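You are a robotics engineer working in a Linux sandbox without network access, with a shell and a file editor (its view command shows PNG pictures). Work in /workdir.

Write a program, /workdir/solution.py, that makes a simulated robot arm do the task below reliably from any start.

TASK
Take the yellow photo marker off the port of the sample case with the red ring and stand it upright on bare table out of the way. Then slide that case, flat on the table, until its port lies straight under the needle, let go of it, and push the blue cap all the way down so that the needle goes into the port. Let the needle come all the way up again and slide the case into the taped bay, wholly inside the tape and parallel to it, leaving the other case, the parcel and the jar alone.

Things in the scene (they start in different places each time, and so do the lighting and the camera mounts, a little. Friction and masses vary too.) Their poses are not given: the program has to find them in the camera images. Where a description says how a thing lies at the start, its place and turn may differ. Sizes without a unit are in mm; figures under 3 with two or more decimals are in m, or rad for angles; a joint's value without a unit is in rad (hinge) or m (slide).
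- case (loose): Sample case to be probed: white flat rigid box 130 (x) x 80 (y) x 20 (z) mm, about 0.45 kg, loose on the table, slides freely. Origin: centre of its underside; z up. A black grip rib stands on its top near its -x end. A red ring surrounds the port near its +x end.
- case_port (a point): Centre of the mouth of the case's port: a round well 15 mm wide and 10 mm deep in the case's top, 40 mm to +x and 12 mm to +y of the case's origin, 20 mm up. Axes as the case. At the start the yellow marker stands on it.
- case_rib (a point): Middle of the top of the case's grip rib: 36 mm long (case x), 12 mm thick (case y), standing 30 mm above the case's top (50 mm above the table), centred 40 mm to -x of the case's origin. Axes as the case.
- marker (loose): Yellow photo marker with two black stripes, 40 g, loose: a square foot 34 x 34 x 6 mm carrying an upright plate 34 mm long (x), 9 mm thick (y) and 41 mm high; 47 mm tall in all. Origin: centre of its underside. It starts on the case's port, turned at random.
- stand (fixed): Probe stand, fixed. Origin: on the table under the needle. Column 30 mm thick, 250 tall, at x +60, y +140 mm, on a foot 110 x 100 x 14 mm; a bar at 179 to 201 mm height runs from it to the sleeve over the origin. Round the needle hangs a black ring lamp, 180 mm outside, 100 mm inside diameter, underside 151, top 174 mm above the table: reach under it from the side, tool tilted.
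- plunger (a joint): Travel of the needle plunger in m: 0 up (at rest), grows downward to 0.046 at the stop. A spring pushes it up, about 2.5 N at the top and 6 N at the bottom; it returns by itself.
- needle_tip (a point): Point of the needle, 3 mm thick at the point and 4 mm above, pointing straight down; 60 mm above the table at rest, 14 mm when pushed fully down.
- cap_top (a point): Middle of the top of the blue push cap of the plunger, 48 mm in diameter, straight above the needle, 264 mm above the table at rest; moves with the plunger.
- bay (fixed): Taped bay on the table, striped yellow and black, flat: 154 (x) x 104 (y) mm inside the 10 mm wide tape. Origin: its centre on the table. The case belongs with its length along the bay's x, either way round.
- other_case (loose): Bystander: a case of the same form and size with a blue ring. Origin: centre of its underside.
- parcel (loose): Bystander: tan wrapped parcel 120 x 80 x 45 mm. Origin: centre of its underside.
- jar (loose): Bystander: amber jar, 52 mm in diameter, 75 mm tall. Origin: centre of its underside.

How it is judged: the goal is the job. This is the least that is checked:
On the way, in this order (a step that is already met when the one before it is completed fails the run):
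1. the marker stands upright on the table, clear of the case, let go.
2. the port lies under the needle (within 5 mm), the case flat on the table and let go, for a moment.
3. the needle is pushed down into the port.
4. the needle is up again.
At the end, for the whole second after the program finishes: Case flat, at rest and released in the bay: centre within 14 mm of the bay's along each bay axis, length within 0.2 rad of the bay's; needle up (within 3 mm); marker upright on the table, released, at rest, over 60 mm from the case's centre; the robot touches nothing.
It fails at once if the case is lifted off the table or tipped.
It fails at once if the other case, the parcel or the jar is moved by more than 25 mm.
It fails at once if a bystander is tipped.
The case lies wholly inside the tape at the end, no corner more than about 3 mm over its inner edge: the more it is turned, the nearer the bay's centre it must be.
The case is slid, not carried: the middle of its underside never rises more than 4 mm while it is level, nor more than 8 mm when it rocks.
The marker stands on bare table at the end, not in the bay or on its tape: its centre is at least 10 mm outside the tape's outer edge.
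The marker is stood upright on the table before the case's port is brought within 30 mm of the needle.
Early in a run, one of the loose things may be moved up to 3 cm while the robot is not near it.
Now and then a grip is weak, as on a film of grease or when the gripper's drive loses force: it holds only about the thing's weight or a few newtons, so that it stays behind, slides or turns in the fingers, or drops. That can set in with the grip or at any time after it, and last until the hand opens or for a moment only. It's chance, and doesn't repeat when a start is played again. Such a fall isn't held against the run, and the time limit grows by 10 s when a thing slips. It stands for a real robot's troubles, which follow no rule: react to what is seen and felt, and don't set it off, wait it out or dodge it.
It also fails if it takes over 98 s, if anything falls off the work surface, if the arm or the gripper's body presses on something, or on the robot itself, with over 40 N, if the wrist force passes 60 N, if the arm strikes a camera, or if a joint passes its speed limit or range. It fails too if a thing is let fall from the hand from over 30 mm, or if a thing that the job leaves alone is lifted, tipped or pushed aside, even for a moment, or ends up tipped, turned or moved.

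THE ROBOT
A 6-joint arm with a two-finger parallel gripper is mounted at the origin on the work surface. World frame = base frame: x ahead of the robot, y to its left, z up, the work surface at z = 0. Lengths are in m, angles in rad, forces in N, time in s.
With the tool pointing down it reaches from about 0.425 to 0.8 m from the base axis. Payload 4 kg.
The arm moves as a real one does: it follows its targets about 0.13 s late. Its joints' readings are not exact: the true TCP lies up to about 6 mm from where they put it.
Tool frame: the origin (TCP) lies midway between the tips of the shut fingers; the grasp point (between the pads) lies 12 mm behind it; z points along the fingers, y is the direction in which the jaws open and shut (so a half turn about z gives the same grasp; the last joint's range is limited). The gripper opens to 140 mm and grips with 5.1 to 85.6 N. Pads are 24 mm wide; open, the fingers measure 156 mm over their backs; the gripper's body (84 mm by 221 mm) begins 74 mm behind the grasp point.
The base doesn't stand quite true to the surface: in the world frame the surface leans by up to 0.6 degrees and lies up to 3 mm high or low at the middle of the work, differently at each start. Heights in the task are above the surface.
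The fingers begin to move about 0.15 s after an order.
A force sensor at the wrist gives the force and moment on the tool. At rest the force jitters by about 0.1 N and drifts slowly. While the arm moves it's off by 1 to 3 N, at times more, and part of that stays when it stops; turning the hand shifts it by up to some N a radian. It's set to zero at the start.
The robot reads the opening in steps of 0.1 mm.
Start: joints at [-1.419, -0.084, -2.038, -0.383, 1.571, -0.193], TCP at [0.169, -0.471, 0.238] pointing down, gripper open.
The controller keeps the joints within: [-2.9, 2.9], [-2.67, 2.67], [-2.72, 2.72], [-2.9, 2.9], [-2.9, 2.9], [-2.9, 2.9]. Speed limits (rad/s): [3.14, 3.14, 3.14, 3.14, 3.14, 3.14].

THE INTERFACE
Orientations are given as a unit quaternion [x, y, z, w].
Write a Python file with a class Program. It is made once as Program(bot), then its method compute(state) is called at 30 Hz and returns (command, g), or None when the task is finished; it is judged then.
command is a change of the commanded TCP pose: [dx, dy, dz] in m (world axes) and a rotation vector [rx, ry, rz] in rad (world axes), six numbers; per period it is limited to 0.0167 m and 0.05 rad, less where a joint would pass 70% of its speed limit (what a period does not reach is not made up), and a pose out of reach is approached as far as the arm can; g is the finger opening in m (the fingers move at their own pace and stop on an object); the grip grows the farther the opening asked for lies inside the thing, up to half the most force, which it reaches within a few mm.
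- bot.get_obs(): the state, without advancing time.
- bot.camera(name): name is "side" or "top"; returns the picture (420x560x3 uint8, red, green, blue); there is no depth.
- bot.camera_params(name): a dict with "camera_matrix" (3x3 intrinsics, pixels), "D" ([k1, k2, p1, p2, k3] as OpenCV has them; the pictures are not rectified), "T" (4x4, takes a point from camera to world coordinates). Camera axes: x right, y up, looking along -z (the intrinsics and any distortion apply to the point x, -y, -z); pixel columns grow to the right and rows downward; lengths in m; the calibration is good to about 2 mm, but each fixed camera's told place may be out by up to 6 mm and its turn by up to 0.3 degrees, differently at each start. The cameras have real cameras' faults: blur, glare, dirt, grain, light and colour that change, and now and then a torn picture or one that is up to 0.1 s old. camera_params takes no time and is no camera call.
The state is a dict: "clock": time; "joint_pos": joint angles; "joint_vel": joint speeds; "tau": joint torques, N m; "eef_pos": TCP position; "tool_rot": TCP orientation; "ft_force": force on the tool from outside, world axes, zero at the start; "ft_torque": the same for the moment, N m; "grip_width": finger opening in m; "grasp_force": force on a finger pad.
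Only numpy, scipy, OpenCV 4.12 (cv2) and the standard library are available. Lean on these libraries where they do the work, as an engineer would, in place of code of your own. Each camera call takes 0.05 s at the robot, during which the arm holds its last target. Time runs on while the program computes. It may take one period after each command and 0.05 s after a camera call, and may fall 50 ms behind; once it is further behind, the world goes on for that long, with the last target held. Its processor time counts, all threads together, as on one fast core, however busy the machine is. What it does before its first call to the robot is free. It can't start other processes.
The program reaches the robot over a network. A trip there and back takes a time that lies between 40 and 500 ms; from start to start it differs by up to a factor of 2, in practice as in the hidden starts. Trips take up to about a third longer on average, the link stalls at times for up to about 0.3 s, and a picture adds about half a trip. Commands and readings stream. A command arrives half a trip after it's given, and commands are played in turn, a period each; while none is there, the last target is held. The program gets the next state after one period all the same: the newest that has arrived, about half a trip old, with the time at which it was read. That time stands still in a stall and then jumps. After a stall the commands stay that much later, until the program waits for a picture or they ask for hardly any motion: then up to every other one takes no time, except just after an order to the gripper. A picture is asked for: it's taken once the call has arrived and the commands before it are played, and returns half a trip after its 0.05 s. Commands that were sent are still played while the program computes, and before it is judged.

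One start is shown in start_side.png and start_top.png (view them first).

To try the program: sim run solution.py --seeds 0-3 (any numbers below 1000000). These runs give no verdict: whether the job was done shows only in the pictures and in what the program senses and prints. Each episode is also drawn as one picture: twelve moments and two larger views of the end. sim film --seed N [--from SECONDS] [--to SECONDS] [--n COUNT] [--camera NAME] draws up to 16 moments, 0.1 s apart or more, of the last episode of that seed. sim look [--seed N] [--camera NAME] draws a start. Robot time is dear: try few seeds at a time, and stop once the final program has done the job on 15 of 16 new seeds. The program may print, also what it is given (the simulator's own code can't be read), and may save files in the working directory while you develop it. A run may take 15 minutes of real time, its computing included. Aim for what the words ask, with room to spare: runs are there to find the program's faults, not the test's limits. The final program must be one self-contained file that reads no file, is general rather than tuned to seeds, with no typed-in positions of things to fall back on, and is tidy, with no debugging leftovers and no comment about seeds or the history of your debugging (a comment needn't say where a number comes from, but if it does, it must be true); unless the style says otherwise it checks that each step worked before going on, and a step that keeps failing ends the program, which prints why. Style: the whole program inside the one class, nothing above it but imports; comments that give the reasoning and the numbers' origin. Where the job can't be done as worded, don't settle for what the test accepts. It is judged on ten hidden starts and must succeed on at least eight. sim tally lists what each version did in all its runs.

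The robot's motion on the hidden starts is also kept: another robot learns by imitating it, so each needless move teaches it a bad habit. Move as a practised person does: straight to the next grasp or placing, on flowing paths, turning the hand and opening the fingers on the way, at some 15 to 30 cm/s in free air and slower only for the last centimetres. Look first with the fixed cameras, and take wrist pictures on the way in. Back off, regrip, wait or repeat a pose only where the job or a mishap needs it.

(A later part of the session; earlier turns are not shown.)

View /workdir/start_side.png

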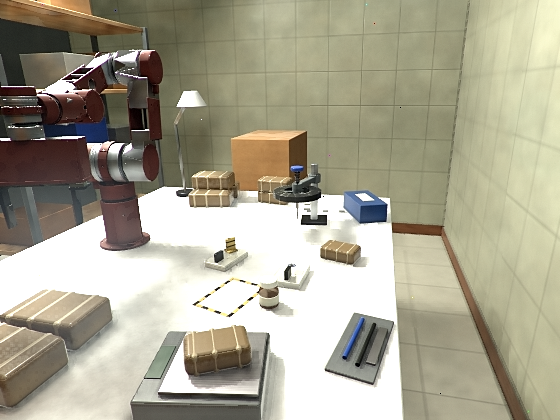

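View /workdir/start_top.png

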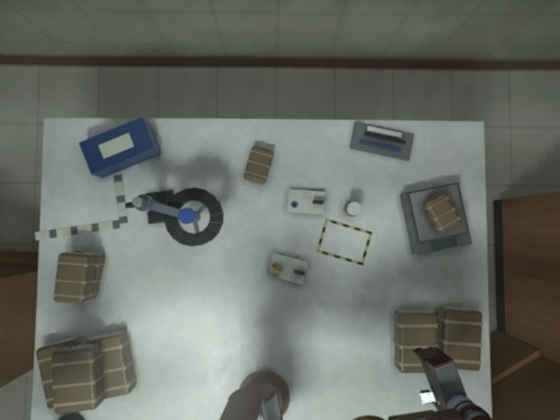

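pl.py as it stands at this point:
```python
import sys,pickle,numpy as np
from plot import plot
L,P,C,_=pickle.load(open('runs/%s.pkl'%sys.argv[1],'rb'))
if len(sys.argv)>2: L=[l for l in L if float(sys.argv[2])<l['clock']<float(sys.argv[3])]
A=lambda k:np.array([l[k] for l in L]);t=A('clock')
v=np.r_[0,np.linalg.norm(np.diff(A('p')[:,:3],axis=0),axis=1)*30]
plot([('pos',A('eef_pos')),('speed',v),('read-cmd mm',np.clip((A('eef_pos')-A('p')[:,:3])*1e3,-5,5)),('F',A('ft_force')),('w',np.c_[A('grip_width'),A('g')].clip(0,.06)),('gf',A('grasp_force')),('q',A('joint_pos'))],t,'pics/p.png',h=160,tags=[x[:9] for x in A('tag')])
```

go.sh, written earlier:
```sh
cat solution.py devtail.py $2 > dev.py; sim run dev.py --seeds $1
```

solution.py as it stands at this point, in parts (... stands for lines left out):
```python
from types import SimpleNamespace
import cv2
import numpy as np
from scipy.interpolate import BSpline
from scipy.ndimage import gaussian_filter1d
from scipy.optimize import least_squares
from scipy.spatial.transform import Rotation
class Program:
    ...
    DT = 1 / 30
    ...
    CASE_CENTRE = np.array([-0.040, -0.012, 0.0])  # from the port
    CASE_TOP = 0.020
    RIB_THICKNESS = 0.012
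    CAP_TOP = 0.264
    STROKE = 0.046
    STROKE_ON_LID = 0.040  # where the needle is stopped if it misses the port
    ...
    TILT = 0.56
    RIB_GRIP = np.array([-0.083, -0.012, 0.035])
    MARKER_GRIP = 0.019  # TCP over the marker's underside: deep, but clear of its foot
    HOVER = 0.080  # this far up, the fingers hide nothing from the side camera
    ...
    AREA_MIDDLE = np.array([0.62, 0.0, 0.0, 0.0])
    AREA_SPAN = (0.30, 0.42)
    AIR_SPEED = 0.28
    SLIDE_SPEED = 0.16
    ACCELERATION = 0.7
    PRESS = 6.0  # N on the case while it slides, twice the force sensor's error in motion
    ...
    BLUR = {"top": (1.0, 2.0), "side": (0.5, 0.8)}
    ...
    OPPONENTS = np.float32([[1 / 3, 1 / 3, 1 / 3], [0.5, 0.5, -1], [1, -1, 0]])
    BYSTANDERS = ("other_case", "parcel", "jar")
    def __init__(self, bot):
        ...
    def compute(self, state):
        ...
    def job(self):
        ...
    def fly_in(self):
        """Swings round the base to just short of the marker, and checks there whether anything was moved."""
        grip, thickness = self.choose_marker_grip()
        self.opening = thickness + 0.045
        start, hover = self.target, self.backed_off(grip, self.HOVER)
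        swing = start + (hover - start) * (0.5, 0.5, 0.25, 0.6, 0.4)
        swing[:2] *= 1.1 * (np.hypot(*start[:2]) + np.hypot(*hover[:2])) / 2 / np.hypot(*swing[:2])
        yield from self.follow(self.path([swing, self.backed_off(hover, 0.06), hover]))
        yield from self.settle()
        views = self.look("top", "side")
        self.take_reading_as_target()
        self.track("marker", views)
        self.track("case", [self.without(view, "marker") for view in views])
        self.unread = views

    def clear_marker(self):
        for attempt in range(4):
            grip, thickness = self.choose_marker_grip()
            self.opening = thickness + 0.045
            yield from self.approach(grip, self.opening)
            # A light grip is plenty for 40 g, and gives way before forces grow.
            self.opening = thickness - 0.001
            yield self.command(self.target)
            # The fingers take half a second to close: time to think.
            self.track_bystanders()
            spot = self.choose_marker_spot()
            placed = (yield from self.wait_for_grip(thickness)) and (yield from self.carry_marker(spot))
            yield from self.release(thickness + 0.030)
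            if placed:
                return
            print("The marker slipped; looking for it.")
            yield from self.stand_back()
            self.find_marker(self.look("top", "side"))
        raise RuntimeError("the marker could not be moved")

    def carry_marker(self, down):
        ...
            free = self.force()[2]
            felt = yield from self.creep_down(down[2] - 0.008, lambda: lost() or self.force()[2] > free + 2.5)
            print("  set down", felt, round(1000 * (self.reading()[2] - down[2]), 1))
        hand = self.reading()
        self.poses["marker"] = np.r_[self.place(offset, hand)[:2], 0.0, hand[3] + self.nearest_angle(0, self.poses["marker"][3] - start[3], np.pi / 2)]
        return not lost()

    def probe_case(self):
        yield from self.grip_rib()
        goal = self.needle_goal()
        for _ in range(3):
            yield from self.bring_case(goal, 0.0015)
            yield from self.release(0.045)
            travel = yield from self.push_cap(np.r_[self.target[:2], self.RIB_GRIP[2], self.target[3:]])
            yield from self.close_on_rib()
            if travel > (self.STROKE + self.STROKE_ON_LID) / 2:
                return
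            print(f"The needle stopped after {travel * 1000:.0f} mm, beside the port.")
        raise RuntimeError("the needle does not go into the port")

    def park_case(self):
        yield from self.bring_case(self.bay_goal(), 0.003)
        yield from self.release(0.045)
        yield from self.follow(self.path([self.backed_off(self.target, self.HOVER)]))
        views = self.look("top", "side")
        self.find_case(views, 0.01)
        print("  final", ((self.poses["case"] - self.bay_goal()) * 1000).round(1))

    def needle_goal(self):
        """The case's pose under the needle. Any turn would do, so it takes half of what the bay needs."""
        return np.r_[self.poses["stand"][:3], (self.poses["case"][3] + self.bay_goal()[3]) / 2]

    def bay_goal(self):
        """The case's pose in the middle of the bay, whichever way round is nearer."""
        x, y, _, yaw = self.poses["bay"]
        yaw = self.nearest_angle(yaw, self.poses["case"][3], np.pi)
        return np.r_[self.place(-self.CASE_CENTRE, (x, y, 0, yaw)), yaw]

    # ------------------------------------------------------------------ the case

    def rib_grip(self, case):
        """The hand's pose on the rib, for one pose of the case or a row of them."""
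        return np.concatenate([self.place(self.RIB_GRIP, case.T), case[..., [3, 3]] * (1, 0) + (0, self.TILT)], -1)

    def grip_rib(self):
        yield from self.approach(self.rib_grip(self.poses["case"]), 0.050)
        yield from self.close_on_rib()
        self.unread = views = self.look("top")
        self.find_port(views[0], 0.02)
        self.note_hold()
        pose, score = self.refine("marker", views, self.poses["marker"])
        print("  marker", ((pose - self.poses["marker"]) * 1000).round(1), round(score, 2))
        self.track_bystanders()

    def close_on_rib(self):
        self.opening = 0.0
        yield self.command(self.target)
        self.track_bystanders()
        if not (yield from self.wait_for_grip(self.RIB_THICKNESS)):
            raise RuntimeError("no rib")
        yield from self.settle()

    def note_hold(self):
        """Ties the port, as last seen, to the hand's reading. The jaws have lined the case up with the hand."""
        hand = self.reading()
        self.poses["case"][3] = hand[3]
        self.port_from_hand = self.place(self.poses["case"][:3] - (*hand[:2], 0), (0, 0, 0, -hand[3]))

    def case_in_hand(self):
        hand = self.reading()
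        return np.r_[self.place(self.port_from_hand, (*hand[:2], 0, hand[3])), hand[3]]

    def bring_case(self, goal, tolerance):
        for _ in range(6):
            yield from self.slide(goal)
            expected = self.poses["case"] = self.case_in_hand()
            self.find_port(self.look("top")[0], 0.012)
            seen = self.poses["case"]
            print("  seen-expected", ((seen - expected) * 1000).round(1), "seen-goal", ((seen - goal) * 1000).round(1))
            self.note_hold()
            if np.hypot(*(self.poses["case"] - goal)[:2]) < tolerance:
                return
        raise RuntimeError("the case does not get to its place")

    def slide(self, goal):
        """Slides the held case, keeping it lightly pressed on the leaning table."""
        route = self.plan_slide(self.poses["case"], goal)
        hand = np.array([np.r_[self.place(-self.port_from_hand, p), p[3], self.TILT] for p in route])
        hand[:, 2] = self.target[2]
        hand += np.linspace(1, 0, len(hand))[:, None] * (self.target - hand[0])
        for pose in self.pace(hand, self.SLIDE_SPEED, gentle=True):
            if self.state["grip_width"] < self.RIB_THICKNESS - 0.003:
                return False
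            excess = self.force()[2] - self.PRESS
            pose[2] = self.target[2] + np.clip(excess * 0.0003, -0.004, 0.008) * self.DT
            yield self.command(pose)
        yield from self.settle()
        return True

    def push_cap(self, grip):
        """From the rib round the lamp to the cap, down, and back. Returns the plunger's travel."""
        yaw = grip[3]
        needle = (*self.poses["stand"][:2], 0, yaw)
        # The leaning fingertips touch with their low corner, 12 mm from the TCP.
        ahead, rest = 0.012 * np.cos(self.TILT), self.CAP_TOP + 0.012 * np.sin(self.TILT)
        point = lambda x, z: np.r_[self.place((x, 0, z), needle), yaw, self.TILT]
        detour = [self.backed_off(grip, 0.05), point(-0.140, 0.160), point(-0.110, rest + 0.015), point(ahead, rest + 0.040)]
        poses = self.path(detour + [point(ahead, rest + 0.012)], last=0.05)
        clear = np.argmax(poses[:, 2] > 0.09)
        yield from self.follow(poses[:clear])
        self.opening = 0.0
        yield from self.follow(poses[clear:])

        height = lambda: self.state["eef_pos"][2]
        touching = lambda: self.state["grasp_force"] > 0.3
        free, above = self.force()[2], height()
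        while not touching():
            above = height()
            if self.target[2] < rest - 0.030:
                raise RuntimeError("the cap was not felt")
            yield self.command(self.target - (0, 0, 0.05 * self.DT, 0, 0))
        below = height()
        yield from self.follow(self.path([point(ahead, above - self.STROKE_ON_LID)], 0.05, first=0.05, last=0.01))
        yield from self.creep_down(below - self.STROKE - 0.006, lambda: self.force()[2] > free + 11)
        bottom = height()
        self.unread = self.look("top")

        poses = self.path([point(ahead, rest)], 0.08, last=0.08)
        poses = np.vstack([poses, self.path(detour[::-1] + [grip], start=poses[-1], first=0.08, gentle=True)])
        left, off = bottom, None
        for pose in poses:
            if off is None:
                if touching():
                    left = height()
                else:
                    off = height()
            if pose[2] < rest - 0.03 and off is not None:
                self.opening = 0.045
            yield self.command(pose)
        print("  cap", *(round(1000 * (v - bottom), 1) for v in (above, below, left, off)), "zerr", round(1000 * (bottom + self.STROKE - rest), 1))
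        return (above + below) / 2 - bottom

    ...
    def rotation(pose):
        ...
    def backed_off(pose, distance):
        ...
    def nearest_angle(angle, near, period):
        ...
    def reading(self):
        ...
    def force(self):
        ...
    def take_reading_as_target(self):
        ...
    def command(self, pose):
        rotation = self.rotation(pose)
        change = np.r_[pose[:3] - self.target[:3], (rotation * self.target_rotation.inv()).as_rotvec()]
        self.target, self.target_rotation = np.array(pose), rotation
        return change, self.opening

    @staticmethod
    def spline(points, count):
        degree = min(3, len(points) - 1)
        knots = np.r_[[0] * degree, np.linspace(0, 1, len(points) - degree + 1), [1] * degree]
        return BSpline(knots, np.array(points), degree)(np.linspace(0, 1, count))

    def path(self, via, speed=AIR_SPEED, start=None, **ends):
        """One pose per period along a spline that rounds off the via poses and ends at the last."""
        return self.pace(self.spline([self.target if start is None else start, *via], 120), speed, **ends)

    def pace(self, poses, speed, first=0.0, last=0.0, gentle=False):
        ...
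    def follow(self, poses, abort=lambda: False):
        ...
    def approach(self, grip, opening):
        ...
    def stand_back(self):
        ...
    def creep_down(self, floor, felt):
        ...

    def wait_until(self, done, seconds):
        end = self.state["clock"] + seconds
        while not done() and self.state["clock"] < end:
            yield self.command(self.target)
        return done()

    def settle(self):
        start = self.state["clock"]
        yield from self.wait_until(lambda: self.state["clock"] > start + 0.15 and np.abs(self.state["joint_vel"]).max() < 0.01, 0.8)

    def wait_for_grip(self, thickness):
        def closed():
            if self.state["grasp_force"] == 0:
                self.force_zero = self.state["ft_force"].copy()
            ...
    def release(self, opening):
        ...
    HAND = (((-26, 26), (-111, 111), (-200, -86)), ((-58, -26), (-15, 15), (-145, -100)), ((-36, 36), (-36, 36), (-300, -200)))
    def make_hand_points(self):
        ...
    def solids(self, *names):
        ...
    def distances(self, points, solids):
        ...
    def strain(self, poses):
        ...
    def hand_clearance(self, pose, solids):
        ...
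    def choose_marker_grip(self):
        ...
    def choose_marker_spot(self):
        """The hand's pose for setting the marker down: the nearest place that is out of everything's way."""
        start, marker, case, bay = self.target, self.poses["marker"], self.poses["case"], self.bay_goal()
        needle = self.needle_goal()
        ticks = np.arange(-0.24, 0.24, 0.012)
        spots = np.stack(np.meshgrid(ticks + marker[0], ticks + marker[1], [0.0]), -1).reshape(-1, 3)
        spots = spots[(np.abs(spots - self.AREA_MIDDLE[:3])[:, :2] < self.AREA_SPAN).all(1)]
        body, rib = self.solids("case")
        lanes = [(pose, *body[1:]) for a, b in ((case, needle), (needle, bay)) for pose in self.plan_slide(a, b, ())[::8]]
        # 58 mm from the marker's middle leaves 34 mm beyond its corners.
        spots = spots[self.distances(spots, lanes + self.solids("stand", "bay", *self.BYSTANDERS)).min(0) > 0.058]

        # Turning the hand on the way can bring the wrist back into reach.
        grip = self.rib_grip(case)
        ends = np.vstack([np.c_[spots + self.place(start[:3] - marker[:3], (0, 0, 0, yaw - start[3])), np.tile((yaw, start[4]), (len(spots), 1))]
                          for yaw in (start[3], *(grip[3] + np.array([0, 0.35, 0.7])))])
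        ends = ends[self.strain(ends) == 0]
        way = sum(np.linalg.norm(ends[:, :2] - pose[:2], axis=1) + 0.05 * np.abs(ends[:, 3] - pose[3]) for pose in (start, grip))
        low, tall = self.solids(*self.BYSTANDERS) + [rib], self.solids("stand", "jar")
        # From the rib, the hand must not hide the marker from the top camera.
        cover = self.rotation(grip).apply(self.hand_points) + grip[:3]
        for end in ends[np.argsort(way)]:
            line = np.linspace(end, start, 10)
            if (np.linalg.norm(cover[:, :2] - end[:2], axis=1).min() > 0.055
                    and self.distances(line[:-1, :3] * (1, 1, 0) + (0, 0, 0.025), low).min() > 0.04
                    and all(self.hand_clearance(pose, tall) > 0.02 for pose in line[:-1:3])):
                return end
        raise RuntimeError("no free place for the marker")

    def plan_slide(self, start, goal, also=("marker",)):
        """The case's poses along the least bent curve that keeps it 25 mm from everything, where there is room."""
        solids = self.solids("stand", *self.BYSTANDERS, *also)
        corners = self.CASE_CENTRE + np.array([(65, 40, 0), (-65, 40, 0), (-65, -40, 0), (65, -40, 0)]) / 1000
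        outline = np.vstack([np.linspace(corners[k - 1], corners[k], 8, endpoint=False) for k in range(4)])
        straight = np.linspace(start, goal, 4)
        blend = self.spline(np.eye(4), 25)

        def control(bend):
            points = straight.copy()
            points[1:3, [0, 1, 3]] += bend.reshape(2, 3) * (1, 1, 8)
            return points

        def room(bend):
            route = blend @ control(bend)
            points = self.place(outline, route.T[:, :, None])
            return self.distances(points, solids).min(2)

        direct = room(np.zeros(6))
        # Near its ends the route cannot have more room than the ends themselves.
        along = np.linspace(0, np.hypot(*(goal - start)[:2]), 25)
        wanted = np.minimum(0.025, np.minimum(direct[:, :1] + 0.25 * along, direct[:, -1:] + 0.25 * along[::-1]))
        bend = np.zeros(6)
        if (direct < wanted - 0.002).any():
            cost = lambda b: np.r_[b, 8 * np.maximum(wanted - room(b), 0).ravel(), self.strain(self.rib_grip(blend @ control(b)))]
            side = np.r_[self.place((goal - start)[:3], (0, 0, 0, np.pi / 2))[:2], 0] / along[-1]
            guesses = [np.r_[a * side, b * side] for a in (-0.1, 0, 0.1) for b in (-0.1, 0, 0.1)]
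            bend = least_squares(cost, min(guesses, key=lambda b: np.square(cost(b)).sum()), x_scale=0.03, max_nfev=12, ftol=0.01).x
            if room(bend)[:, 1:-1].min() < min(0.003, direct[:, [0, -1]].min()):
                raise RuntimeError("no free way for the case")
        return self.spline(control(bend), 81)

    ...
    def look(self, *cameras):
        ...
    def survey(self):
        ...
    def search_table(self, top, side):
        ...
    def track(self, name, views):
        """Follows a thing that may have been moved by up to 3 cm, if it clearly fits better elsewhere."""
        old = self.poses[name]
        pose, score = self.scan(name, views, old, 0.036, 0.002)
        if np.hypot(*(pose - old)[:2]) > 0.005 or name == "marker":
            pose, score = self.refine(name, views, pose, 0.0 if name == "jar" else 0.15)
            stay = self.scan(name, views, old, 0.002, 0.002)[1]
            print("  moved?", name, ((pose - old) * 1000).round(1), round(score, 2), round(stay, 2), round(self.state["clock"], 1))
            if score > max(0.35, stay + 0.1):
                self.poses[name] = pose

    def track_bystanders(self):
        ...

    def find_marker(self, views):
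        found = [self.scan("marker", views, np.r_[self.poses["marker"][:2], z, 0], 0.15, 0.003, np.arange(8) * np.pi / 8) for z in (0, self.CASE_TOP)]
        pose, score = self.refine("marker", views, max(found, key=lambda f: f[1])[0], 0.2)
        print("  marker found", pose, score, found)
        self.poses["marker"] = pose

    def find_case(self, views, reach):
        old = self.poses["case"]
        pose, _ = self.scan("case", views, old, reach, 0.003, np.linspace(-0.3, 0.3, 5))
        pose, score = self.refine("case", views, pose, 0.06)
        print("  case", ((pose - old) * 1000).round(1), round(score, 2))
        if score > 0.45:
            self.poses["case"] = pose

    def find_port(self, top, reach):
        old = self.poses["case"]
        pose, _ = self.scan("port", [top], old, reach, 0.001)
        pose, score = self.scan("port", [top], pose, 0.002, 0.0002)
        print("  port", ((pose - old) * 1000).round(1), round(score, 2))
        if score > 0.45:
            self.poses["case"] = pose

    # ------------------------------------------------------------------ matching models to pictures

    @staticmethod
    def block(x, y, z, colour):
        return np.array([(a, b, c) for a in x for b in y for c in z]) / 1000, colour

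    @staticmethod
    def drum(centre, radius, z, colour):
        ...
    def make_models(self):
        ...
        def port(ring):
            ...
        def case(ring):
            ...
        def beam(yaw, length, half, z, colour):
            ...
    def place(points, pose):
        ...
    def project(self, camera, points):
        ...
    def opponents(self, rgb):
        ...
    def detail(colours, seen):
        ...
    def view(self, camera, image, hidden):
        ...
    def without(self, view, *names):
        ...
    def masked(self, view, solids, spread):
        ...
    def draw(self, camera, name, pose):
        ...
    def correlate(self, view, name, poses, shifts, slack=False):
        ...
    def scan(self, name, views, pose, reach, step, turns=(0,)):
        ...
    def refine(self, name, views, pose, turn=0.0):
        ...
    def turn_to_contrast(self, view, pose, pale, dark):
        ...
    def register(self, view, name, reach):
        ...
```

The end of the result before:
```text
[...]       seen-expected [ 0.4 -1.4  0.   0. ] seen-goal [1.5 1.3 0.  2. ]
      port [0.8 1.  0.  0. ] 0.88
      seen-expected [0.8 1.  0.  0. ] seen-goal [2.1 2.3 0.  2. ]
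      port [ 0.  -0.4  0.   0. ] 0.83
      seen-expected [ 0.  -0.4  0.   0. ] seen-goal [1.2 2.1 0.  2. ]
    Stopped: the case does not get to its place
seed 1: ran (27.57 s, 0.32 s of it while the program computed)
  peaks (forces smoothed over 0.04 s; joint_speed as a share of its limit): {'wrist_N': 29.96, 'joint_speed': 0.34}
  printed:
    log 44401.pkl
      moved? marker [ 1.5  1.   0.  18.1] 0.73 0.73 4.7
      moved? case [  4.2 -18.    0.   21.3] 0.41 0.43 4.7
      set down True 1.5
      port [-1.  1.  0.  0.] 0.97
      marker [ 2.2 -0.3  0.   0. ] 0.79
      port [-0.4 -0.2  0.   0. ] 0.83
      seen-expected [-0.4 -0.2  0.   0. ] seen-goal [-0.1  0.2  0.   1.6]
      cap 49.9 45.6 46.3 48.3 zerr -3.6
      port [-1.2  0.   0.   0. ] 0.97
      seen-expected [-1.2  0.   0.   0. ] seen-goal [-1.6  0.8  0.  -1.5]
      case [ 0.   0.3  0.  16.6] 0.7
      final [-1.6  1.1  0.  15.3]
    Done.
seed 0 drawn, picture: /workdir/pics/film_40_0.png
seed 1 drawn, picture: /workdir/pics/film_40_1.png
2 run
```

```bash
cd /workdir; python3 pl.py 44401; cp pics/p.png pics/p1.png; python3 - <<'E'
import pickle,numpy as np
np.set_printoptions(precision=1,suppress=True)
L,P,C,_=pickle.load(open('/workdir/runs/45268.pkl','rb'))
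for l in L:
    if l['clock']>12.8: print(round(l['clock'],2),l['tag'],l['p'][:3]*1e3,l['eef_pos']*1e3,l['ft_force'],np.abs(l['joint_vel']).max().round(3))
E
```

View /workdir/pics/p1.png

View /workdir/pics/film_40_1.png

```text
12.97 slide [609.6  92.7  34.6] [611.3  94.   35.5] [ -6.8 -13.    4.8] 0.001
13.0 slide [609.3  92.5  34.6] [611.3  94.   35.5] [ -6.8 -13.2   4.8] 0.001
13.04 settle [609.3  92.5  34.6] [611.3  94.   35.5] [ -6.9 -13.    5.1] 0.001
13.06 settle [609.3  92.5  34.6] [611.3  94.   35.5] [ -6.8 -13.2   4.7] 0.001
13.11 settle [609.3  92.5  34.6] [611.3  94.   35.5] [ -6.8 -13.    4.7] 0.002
13.13 settle [609.3  92.5  34.6] [611.3  93.9  35.5] [ -5.9 -12.9   4.4] 0.013
13.18 settle [609.3  92.5  34.6] [611.2  94.   35.6] [ -2.9 -12.2   2.6] 0.025
13.2 settle [609.3  92.5  34.6] [611.   94.1  35.6] [ -3.  -11.6   2.6] 0.027
13.24 settle [609.3  92.5  34.6] [610.7  94.3  35.5] [ -3.4 -11.5   3.1] 0.014
13.28 slide [609.1  92.5  34.6] [610.6  94.3  35.5] [ -3.1 -11.4   2.2] 0.007
13.48 slide [608.6  92.4  34.6] [610.6  94.4  35.6] [ -3.  -11.2   2.5] 0.001
13.51 slide [608.4  92.3  34.6] [610.6  94.3  35.6] [ -2.9 -11.3   2.5] 0.0
13.53 settle [608.4  92.3  34.6] [610.6  94.4  35.6] [ -2.8 -11.3   2.4] 0.001
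13.58 settle [608.4  92.3  34.6] [610.6  94.3  35.6] [ -2.9 -11.2   2.6] 0.001
13.61 settle [608.4  92.3  34.6] [610.6  94.3  35.6] [ -2.5 -11.2   2.5] 0.006
13.64 settle [608.4  92.3  34.6] [610.4  94.4  35.6] [ -2.8 -11.2   2. ] 0.023
13.68 settle [608.4  92.3  34.6] [610.1  94.5  35.6] [ -2.6 -10.7   2.7] 0.026
13.72 settle [608.4  92.3  34.6] [609.9  94.5  35.6] [ -3.1 -10.6   2.4] 0.019
13.75 settle [608.4  92.3  34.6] [609.8  94.6  35.6] [ -3.1 -10.6   2.6] 0.011
13.78 slide [608.1  92.2  34.6] [609.7  94.6  35.6] [ -2.8 -10.5   2.6] 0.005
14.0 slide [607.8  92.   34.6] [609.6  94.6  35.6] [ -2.5 -10.6   2.4] 0.001
14.02 settle [607.8  92.   34.6] [609.6  94.6  35.6] [ -2.6 -10.6   2.6] 0.001
14.06 settle [607.8  92.   34.6] [609.6  94.6  35.6] [ -2.7 -10.6   2.5] 0.001
14.09 settle [607.8  92.   34.6] [609.6  94.6  35.6] [ -2.7 -10.7   2.2] 0.001
14.12 settle [607.8  92.   34.6] [609.6  94.6  35.6] [ -2.4 -10.5   2.2] 0.006
14.17 settle [607.8  92.   34.6] [609.5  94.7  35.6] [-2.6 -9.9  2.5] 0.023
14.18 settle [607.8  92.   34.6] [609.3  94.6  35.6] [ -2.7 -10.    2.6] 0.023
14.23 settle [607.8  92.   34.6] [609.1  94.6  35.6] [ -2.7 -10.    2.4] 0.012
14.26 slide [607.6  92.3  34.6] [609.   94.6  35.6] [ -2.7 -10.1   2.2] 0.009
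14.47 slide [607.4  93.1  34.6] [608.9  94.6  35.6] [ -2.6 -10.    2.3] 0.0
14.51 slide [607.2  93.4  34.6] [608.9  94.6  35.6] [-2.6 -9.7  2.4] 0.001
14.54 settle [607.2  93.4  34.6] [608.9  94.6  35.6] [ -2.6 -10.    2.3] 0.002
14.57 settle [607.2  93.4  34.6] [608.9  94.6  35.6] [-2.6 -9.9  2.4] 0.005
14.61 settle [607.2  93.4  34.6] [608.9  94.6  35.6] [ -2.6 -10.    2.2] 0.013
14.64 settle [607.2  93.4  34.6] [608.9  94.6  35.6] [ -2.4 -10.2   2. ] 0.027
14.68 settle [607.2  93.4  34.6] [608.8  94.6  35.6] [ -2.7 -10.5   2.5] 0.03
14.7 settle [607.2  93.4  34.6] [608.8  94.7  35.6] [ -2.7 -11.    2.9] 0.023
14.72 settle [607.2  93.4  34.6] [608.7  94.7  35.6] [ -2.9 -11.3   2.7] 0.014
14.77 slide [607.1  93.2  34.6] [608.7  94.7  35.6] [ -2.7 -11.1   2.8] 0.007
14.98 slide [606.6  92.6  34.6] [608.7  94.7  35.6] [ -2.8 -11.1   2.5] 0.001
15.01 slide [606.4  92.4  34.5] [608.6  94.7  35.6] [ -2.9 -11.1   2.6] 0.001
15.04 settle [606.4  92.4  34.5] [608.6  94.7  35.6] [ -2.9 -11.1   2.3] 0.001
15.08 settle [606.4  92.4  34.5] [608.6  94.7  35.6] [ -2.8 -10.9   2.5] 0.001
15.11 settle [606.4  92.4  34.5] [608.6  94.7  35.6] [ -2.3 -11.    2.2] 0.004
15.15 settle [606.4  92.4  34.5] [608.5  94.7  35.6] [ -3.  -10.7   2. ] 0.025
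15.18 settle [606.4  92.4  34.5] [608.2  94.8  35.6] [ -3.  -10.3   2.6] 0.025
15.22 settle [606.4  92.4  34.5] [608.   94.8  35.6] [ -2.6 -10.3   2.1] 0.016
15.25 settle [606.4  92.4  34.5] [607.8  94.8  35.6] [-2.7 -9.9  2.4] 0.012
15.27 job [606.4  92.4  34.5] [607.8  94.9  35.6] [ -2.7 -10.2   2.4] 0.009
```

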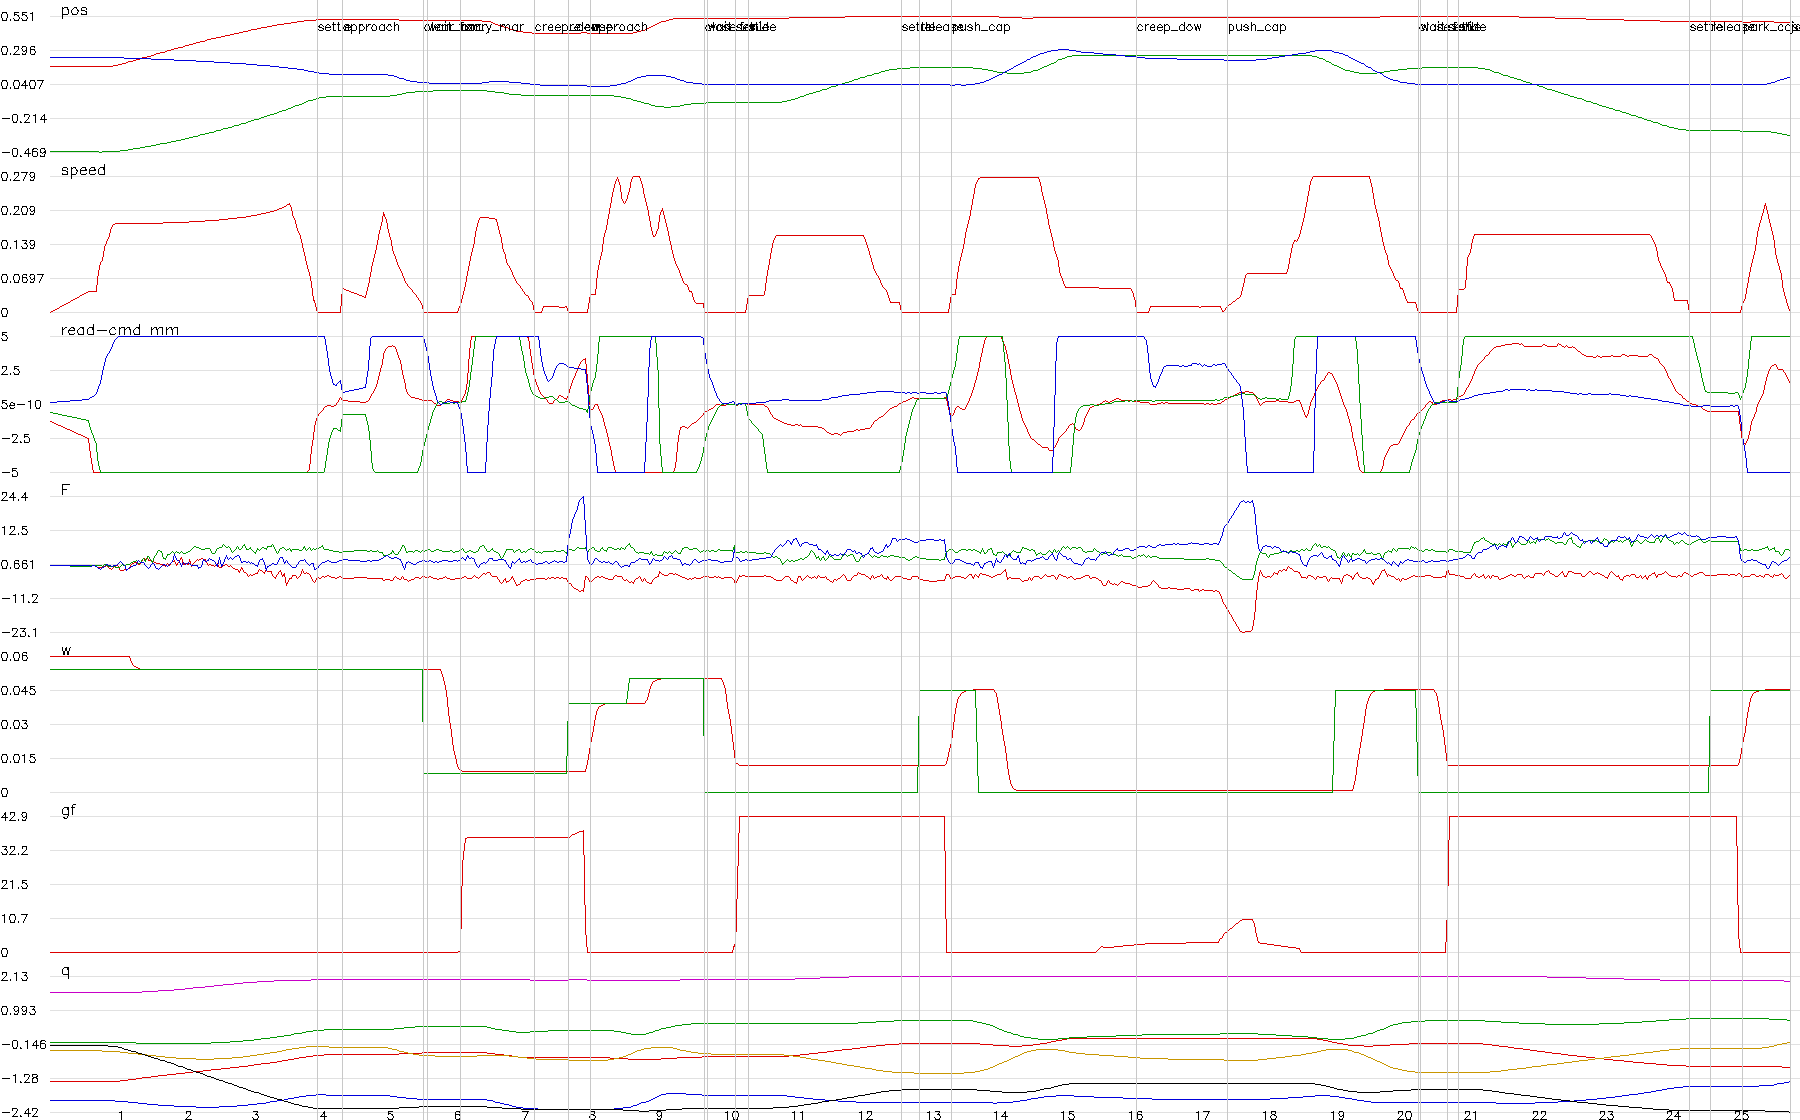

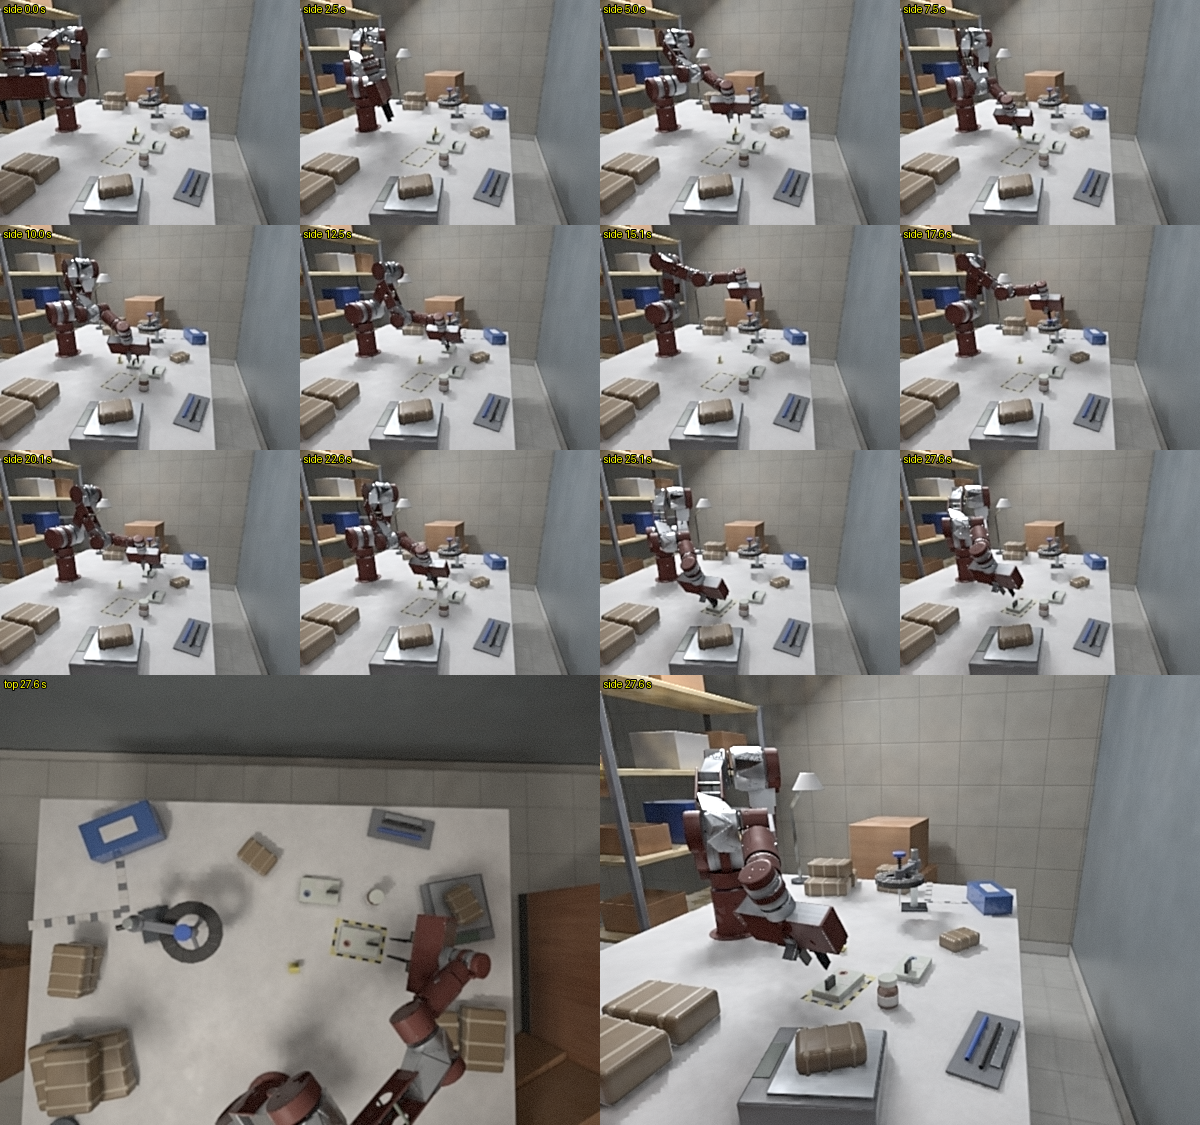

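```bash
cd /workdir; python3 - <<'E'
s=open('solution.py').read()
def sub(a,b,new):
    global s
    i=s.index(a);j=s.index(b,i);s=s[:i]+new+s[j:]
def rep(a,b):
    global s
    assert a in s,a
    s=s.replace(a,b)
rep('''        yield from self.settle()
        views = self.look("top", "side")
        self.take_reading_as_target()
        self.track("marker", views)
        self.track("case", [self.without(view, "marker") for view in views])
        self.unread = views
''','''        self.unread = views = self.look("top", "side")
        self.take_reading_as_target()
        self.case_unsure = self.track("marker", views)
''')
rep("self.opening = thickness - 0.001","self.opening = thickness - 0.0004")
sub('    def probe_case','    def needle_goal','''    def probe_case(self):
        if self.case_unsure:
            yield from self.approach(self.backed_off(self.rib_grip(self.poses["case"]), 0.12), 0.060)
            self.find_case(0.045)
        yield from self.grip_rib()
        goal = self.needle_goal()
        for _ in range(3):
            yield from self.bring_case(goal, 0.0013)
            yield from self.release(0.045)
            travel = yield from self.push_cap(np.r_[self.reading()[:2], self.RIB_GRIP[2], self.target[3:]])
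            if not (yield from self.close_on_rib()):
                yield from self.regrip()
            if travel > (self.STROKE + self.STROKE_ON_LID) / 2:
                return
            print(f"The needle stopped after {travel * 1000:.0f} mm, beside the port.")
        raise RuntimeError("the needle does not go into the port")

    def park_case(self):
        yield from self.bring_case(self.bay_goal(), 0.003)
        yield from self.release(0.045)
        yield from self.follow(self.path([self.backed_off(self.target, self.HOVER)]))
        self.find_case(0.01)
        print("  final", ((self.poses["case"] - self.bay_goal()) * 1000).round(1))

''')
sub('    def grip_rib(self','    def note_hold','''    def grip_rib(self):
        for _ in range(3):
            yield from self.approach(self.rib_grip(self.poses["case"]), 0.060)
            if (yield from self.close_on_rib()):
                self.unread = views = self.look("top")
                self.find_port(views[0], 0.016)
                self.note_hold()
                pose, score = self.refine("marker", views, self.poses["marker"])
                print("  marker", ((pose - self.poses["marker"]) * 1000).round(1), round(score, 2))
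                self.track_bystanders()
                return
            yield from self.let_go_and_look()
        raise RuntimeError("the case's rib cannot be gripped")

    def let_go_and_look(self):
        print("The case is not held as it should be; looking for it.")
        yield from self.release(0.060)
        yield from self.stand_back()
        self.find_case(0.12)

    def regrip(self):
        yield from self.let_go_and_look()
        yield from self.grip_rib()

    def close_on_rib(self):
        self.opening = 0.0
        yield self.command(self.target)
        self.track_bystanders()
        held = yield from self.wait_for_grip(self.RIB_THICKNESS)
        yield from self.settle(0.05)
        return held

''')
sub('    def bring_case','    def push_cap','''    def bring_case(self, goal, tolerance):
        """Slides the case to the goal, by sight in the end, taking it afresh whenever it has slipped."""
        for _ in range(4):
            for attempt in range(4):
                held = yield from self.slide(goal)
                expected = self.poses["case"] = self.case_in_hand()
                if not held or not self.find_port(self.look("top")[0], 0.012):
                    break
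                print("  seen-goal", ((self.poses["case"] - goal) * 1000).round(1), round(self.state["clock"], 1))
                # Camera and arm disagree by up to about 3 mm over a slide; more is a slip.
                if np.hypot(*(self.poses["case"] - expected)[:2]) > 0.006:
                    break
                self.note_hold()
                if np.hypot(*(self.poses["case"] - goal)[:2]) < tolerance * (1 + 0.3 * attempt):
                    return
            yield from self.regrip()
        raise RuntimeError("the case does not get to its place")

    def slide(self, goal):
        """Slides the held case, keeping it lightly pressed on the leaning table. False if the rib left the fingers."""
        route = self.plan_slide(self.case_in_hand(), goal)
        hand = np.c_[self.place(-self.port_from_hand, route.T), route[:, 3], np.full(len(route), self.TILT)]
        # The arm gives a little under load; moving on from the target keeps that allowed for.
        for pose in self.pace(hand - hand[0] + self.target, self.SLIDE_SPEED, gentle=True):
            if self.state["grip_width"] < self.RIB_THICKNESS - 0.003:
                yield from self.settle()
                return False
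            # 0.3 mm/s per N against 7 N/mm stays stable with up to 0.7 s of delay.
            excess = self.force()[2] - self.PRESS
            pose[2] = self.target[2] + np.clip(excess * 0.0003, -0.004, 0.008) * self.DT
            yield self.command(pose)
        yield from self.settle()
        return True

''')
rep('self.unread = self.look("top")','self.unread = self.look("top", "side")')
rep("return (above + below) / 2 - bottom","return max(below, left) - bottom")
rep("free + 11)","free + 10)")
rep('''    def settle(self):
        start = self.state["clock"]
        yield from self.wait_until(lambda: self.state["clock"] > start + 0.15 and''','''    def settle(self, least=0.25):
        start = self.state["clock"]
        yield from self.wait_until(lambda: self.state["clock"] > start + least and''')
rep('''    def spline(points, count):
''','''    def spline(points, at=np.sin(np.linspace(0, np.pi / 2, 120)) ** 2):
        """Points of the clamped B-spline; by default denser at the ends, where the speed changes most."""
''')
rep("(np.linspace(0, 1, count))","(at)")
rep("*via], 120)","*via])")
rep("self.spline(np.eye(4), 25)","self.spline(np.eye(4), np.linspace(0, 1, 25))")
rep("self.spline(control(bend), 81)","self.spline(control(bend))")
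rep("self.plan_slide(a, b, ())[::8]","self.plan_slide(a, b, ())[::7]")
rep('''            if score > max(0.35, stay + 0.1):
                self.poses[name] = pose
''','''            if score > max(0.35, stay + 0.1):
                self.poses[name] = pose
        return self.poses[name] is not old
''')
sub('    def find_case','    # ------------------------------------------------------------------ matching','''    def find_case(self, reach):
        """Looks for the case round where it should be."""
        for _ in range(3):
            views = [self.without(view, "marker", "other_case") for view in self.look("top", "side")]
            pose, _ = self.scan("case", views, self.poses["case"], reach, 0.003, np.linspace(-0.6, 0.6, 11))
            pose, score = self.refine("case", views, pose, 0.06)
            print("  case", ((pose - self.poses["case"]) * 1000).round(1), round(score, 2))
            if score > 0.35:
                self.poses["case"] = pose
                return
        raise RuntimeError("cannot find the case")

    def find_port(self, top, reach):
        old = self.poses["case"]
        pose, _ = self.scan("port", [top], old, reach, 0.001)
        pose, score = self.scan("port", [top], pose, 0.002, 0.0002)
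        print("  port", ((pose - old) * 1000).round(1), round(score, 2))
        if score > 0.55:
            self.poses["case"] = pose
        return score > 0.55

''')
open('solution.py','w').write(s)
E
sh go.sh 2-7
```

```text
seed 2: ran (28.99 s, 0.28 s of it while the program computed)
  peaks (forces smoothed over 0.04 s; joint_speed as a share of its limit): {'wrist_N': 27.13, 'joint_speed': 0.51}
  printed:
    log 91750.pkl
      moved? marker [  2.2   3.    0.  -75. ] 0.68 0.68 4.1
      set down True 0.1
      port [3.6 1.2 0.  0. ] 0.92
      marker [ 7.  -2.3  0.   0. ] 0.81
      port [0.8 0.4 0.  0. ] 0.88
      seen-goal [1.1 1.7 0.  3.2] 13.0
      port [1.2 0.4 0.  0. ] 0.89
      seen-goal [1.5 2.  0.  1.6] 13.6
      port [-1.8 -3.   0.   0. ] 0.86
      seen-goal [-2.  -2.3  0.  -0.1] 14.2
      port [1.2 2.  0.  0. ] 0.89
      seen-goal [ 0.7  0.2  0.  -1.2] 14.9
      cap 48.0 46.2 44.2 47.2 zerr -3.2
      port [0. 0. 0. 0.] 0.95
      seen-goal [-0.   2.1  0.  -0.4] 26.0
      case [ 0.2 -0.3  0.  22.1] 0.63
      final [ 0.2  1.8  0.  21.9]
    Done.
seed 3: ran (28.28 s, 0.28 s of it while the program computed)
  peaks (forces smoothed over 0.04 s; joint_speed as a share of its limit): {'wrist_N': 29.42, 'joint_speed': 0.44}
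  printed:
    log 71277.pkl
      moved? marker [ 0.   0.3  0.  54.5] 0.78 0.78 4.0
      set down True -0.6
      port [ 1.8 -3.6  0.   0. ] 0.96
      marker [ 4.3 -3.2  0.   0. ] 0.85
      port [-1.4  4.8  0.   0. ] 0.81
      seen-goal [-1.1  5.7  0.   3.2] 12.8
      port [ 0. -2.  0.  0.] 0.75
      seen-goal [-0.8  1.4  0.   1.8] 13.4
      cap 47.8 46.1 45.3 47.6 zerr -6.5
      port [ 0.  -0.6  0.   0. ] 0.94
      seen-goal [-0.2  1.3  0.  -1.1] 25.5
      case [-1.8  0.3  0.   7.1] 0.55
      final [-2.   1.6  0.   6.2]
    Done.
seed 4: ran (27.06 s, 0.29 s of it while the program computed)
  peaks (forces smoothed over 0.04 s; joint_speed as a share of its limit): {'wrist_N': 26.74, 'joint_speed': 0.38}
  printed:
    log 81479.pkl
      moved? marker [  -2.5   -1.5    0.  -130. ] 0.74 0.73 4.4
      set down True 1.1
      port [-0.6  0.   0.   0. ] 0.93
      marker [ 2.5 -1.   0.   0. ] 0.89
      port [0.2 0.6 0.  0. ] 0.82
      seen-goal [-0.4  0.5  0.  -0.1] 12.4
      cap 46.9 45.3 45.8 48.1 zerr -1.7
      port [-3.  -3.6  0.   0. ] 0.95
      seen-goal [-2.6 -3.2  0.  -0.7] 23.7
      port [0.2 0.2 0.  0. ] 0.94
      seen-goal [-1.7 -2.8  0.  -0.9] 24.3
      case [ 0.5  0.3  0.  19.2] 0.61
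      final [-1.2 -2.5  0.  18.1]
    Done.
seed 5: ran (27.97 s, 0.3 s of it while the program computed)
  peaks (forces smoothed over 0.04 s; joint_speed as a share of its limit): {'wrist_N': 36.9, 'joint_speed': 0.39}
  printed:
    log 77439.pkl
      moved? marker [ 0.   2.3  0.  48.5] 0.66 0.67 4.1
      set down True 0.3
      port [1.4 0.8 0.  0. ] 0.96
      marker [ 7.5 -3.8  0.   0. ] 0.9
      port [ 0.6 -0.8  0.   0. ] 0.84
      seen-goal [0.5 0.6 0.  2.2] 14.1
      cap 48.9 45.5 45.5 48.4 zerr -3.1
      port [-0.6 -0.2  0.   0. ] 0.95
      seen-goal [-0.8  1.7  0.  -0.5] 25.0
      case [  0.8  -0.5   0.  -19.7] 0.6
      final [ -0.1   1.2   0.  -20.1]
    Done.
seed 6: ran (37.52 s, 0.42 s of it while the program computed)
  peaks (forces smoothed over 0.04 s; joint_speed as a share of its limit): {'wrist_N': 28.53, 'joint_speed': 0.33}
  printed:
    log 85809.pkl
      moved? marker [-2.2 -2.3  0.  28.4] 0.81 0.82 4.6
      set down True 1.2
      port [0. 0. 0. 0.] 0.88
      marker [ 4.  -3.3  0.   0. ] 0.7
      moved? other_case [-24.3  26.5   0.   -8.2] 0.32 0.27 10.5
      port [-1.2  1.4  0.   0. ] 0.79
      seen-goal [-1.7  2.5  0.   2. ] 13.1
      port [-0.4  1.2  0.   0. ] 0.75
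      seen-goal [-1.3  3.5  0.   1.1] 13.7
      port [-0.6 -7.   0.   0. ] 0.75
      seen-goal [ 0.5 -9.3  0.  -2.2] 14.3
    The case is not held as it should be; looking for it.
      case [-0.5  6.3  0.  63.8] 0.7
      port [ 0.2 -7.8  0.   0. ] 0.79
      marker [ 5.7 -3.5  0.   0. ] 0.67
      port [0.6 6.6 0.  0. ] 0.83
      seen-goal [0.8 6.6 0.  1.7] 19.4
    The case is not held as it should be; looking for it.
      case [-0.5  1.   0.  28.3] 0.69
      port [-0.4  0.4  0.   0. ] 0.8
      marker [ 5.5 -3.5  0.   0. ] 0.69
      port [ 0. -1.  0.  0.] 0.69
      seen-goal [-0.   0.1  0.   1.5] 24.0
      cap 46.4 45.0 45.4 49.0 zerr -0.9
      port [ 2.4 -1.2  0.   0. ] 0.89
      seen-goal [ 1.7 -0.6  0.  -0.8] 34.8
      case [-1.5 -1.   0.  24.5] 0.56
      final [ 0.2 -1.6  0.  23.8]
    Done.
seed 7: ran (35.64 s, 0.41 s of it while the program computed)
  peaks (forces smoothed over 0.04 s; joint_speed as a share of its limit): {'wrist_N': 21.23, 'joint_speed': 0.41}
  printed:
    log 23740.pkl
      moved? marker [ 0.2  0.5  0.  23.5] 0.72 0.72 4.1
      set down True -0.6
      port [2.6 1.8 0.  0. ] 0.93
      marker [ 2.  -2.5  0.   0. ] 0.81
      port [-0.2 -4.   0.   0. ] 0.89
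      seen-goal [ 1.  -3.5  0.   3.5] 13.1
      port [0.4 5.2 0.  0. ] 0.84
      seen-goal [0.7 5.  0.  0. ] 13.7
      port [-0.8 -4.8  0.   0. ] 0.82
      seen-goal [-1.6 -1.9  0.   1.6] 14.4
      port [1. 8. 0. 0.] 0.82
      seen-goal [ 0.7  6.5  0.  -1.1] 15.0
    The case is not held as it should be; looking for it.
      case [ -2.   -2.2   0.  -20.5] 0.71
      port [ 1.2 -8.   0.   0. ] 0.85
      marker [ 1. -2.  0.  0.] 0.76
      port [0.2 5.8 0.  0. ] 0.81
      seen-goal [ 0.   6.   0.  -0.4] 19.4
      port [0.6 3.6 0.  0. ] 0.82
      seen-goal [ 0.   4.3  0.  -0.1] 20.1
      port [ 0.4 -4.4  0.   0. ] 0.83
      seen-goal [ 0.9 -5.   0.  -0.6] 20.8
      port [-2. -4.  0.  0.] 0.82
      seen-goal [-1.7 -4.3  0.   0.8] 21.4
    The case is not held as it should be; looking for it.
      case [  0.8   8.5   0.  -18.9] 0.74
      port [3.  0.8 0.  0. ] 0.86
      marker [ 1. -2.  0.  0.] 0.76
      port [-3.  -5.2  0.   0. ] 0.88
      seen-goal [-3.3 -4.   0.   0.9] 26.0
    The case is not held as it should be; looking for it.
      case [-3.2  3.   0.  39.3] 0.75
      port [ 0.2 -4.2  0.   0. ] 0.86
      marker [ 1.  -1.8  0.   0. ] 0.74
      port [4. 5. 0. 0.] 0.92
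      seen-goal [4.2 5.5 0.  1.7] 30.6
    The case is not held as it should be; looking for it.
      case [  0.5   0.3   0.  -63.7] 0.74
      port [ 1.8 -3.   0.   0. ] 0.9
      marker [ 1.3 -1.8  0.   0. ] 0.76
    Stopped: the case does not get to its place
seed 2 drawn, picture: /workdir/pics/film_46_2.png
seed 3 drawn, picture: /workdir/pics/film_46_3.png
seed 4 drawn, picture: /workdir/pics/film_46_4.png
seed 5 drawn, picture: /workdir/pics/film_46_5.png
seed 6 drawn, picture: /workdir/pics/film_46_6.png
seed 7 drawn, picture: /workdir/pics/film_46_7.png
6 run
```

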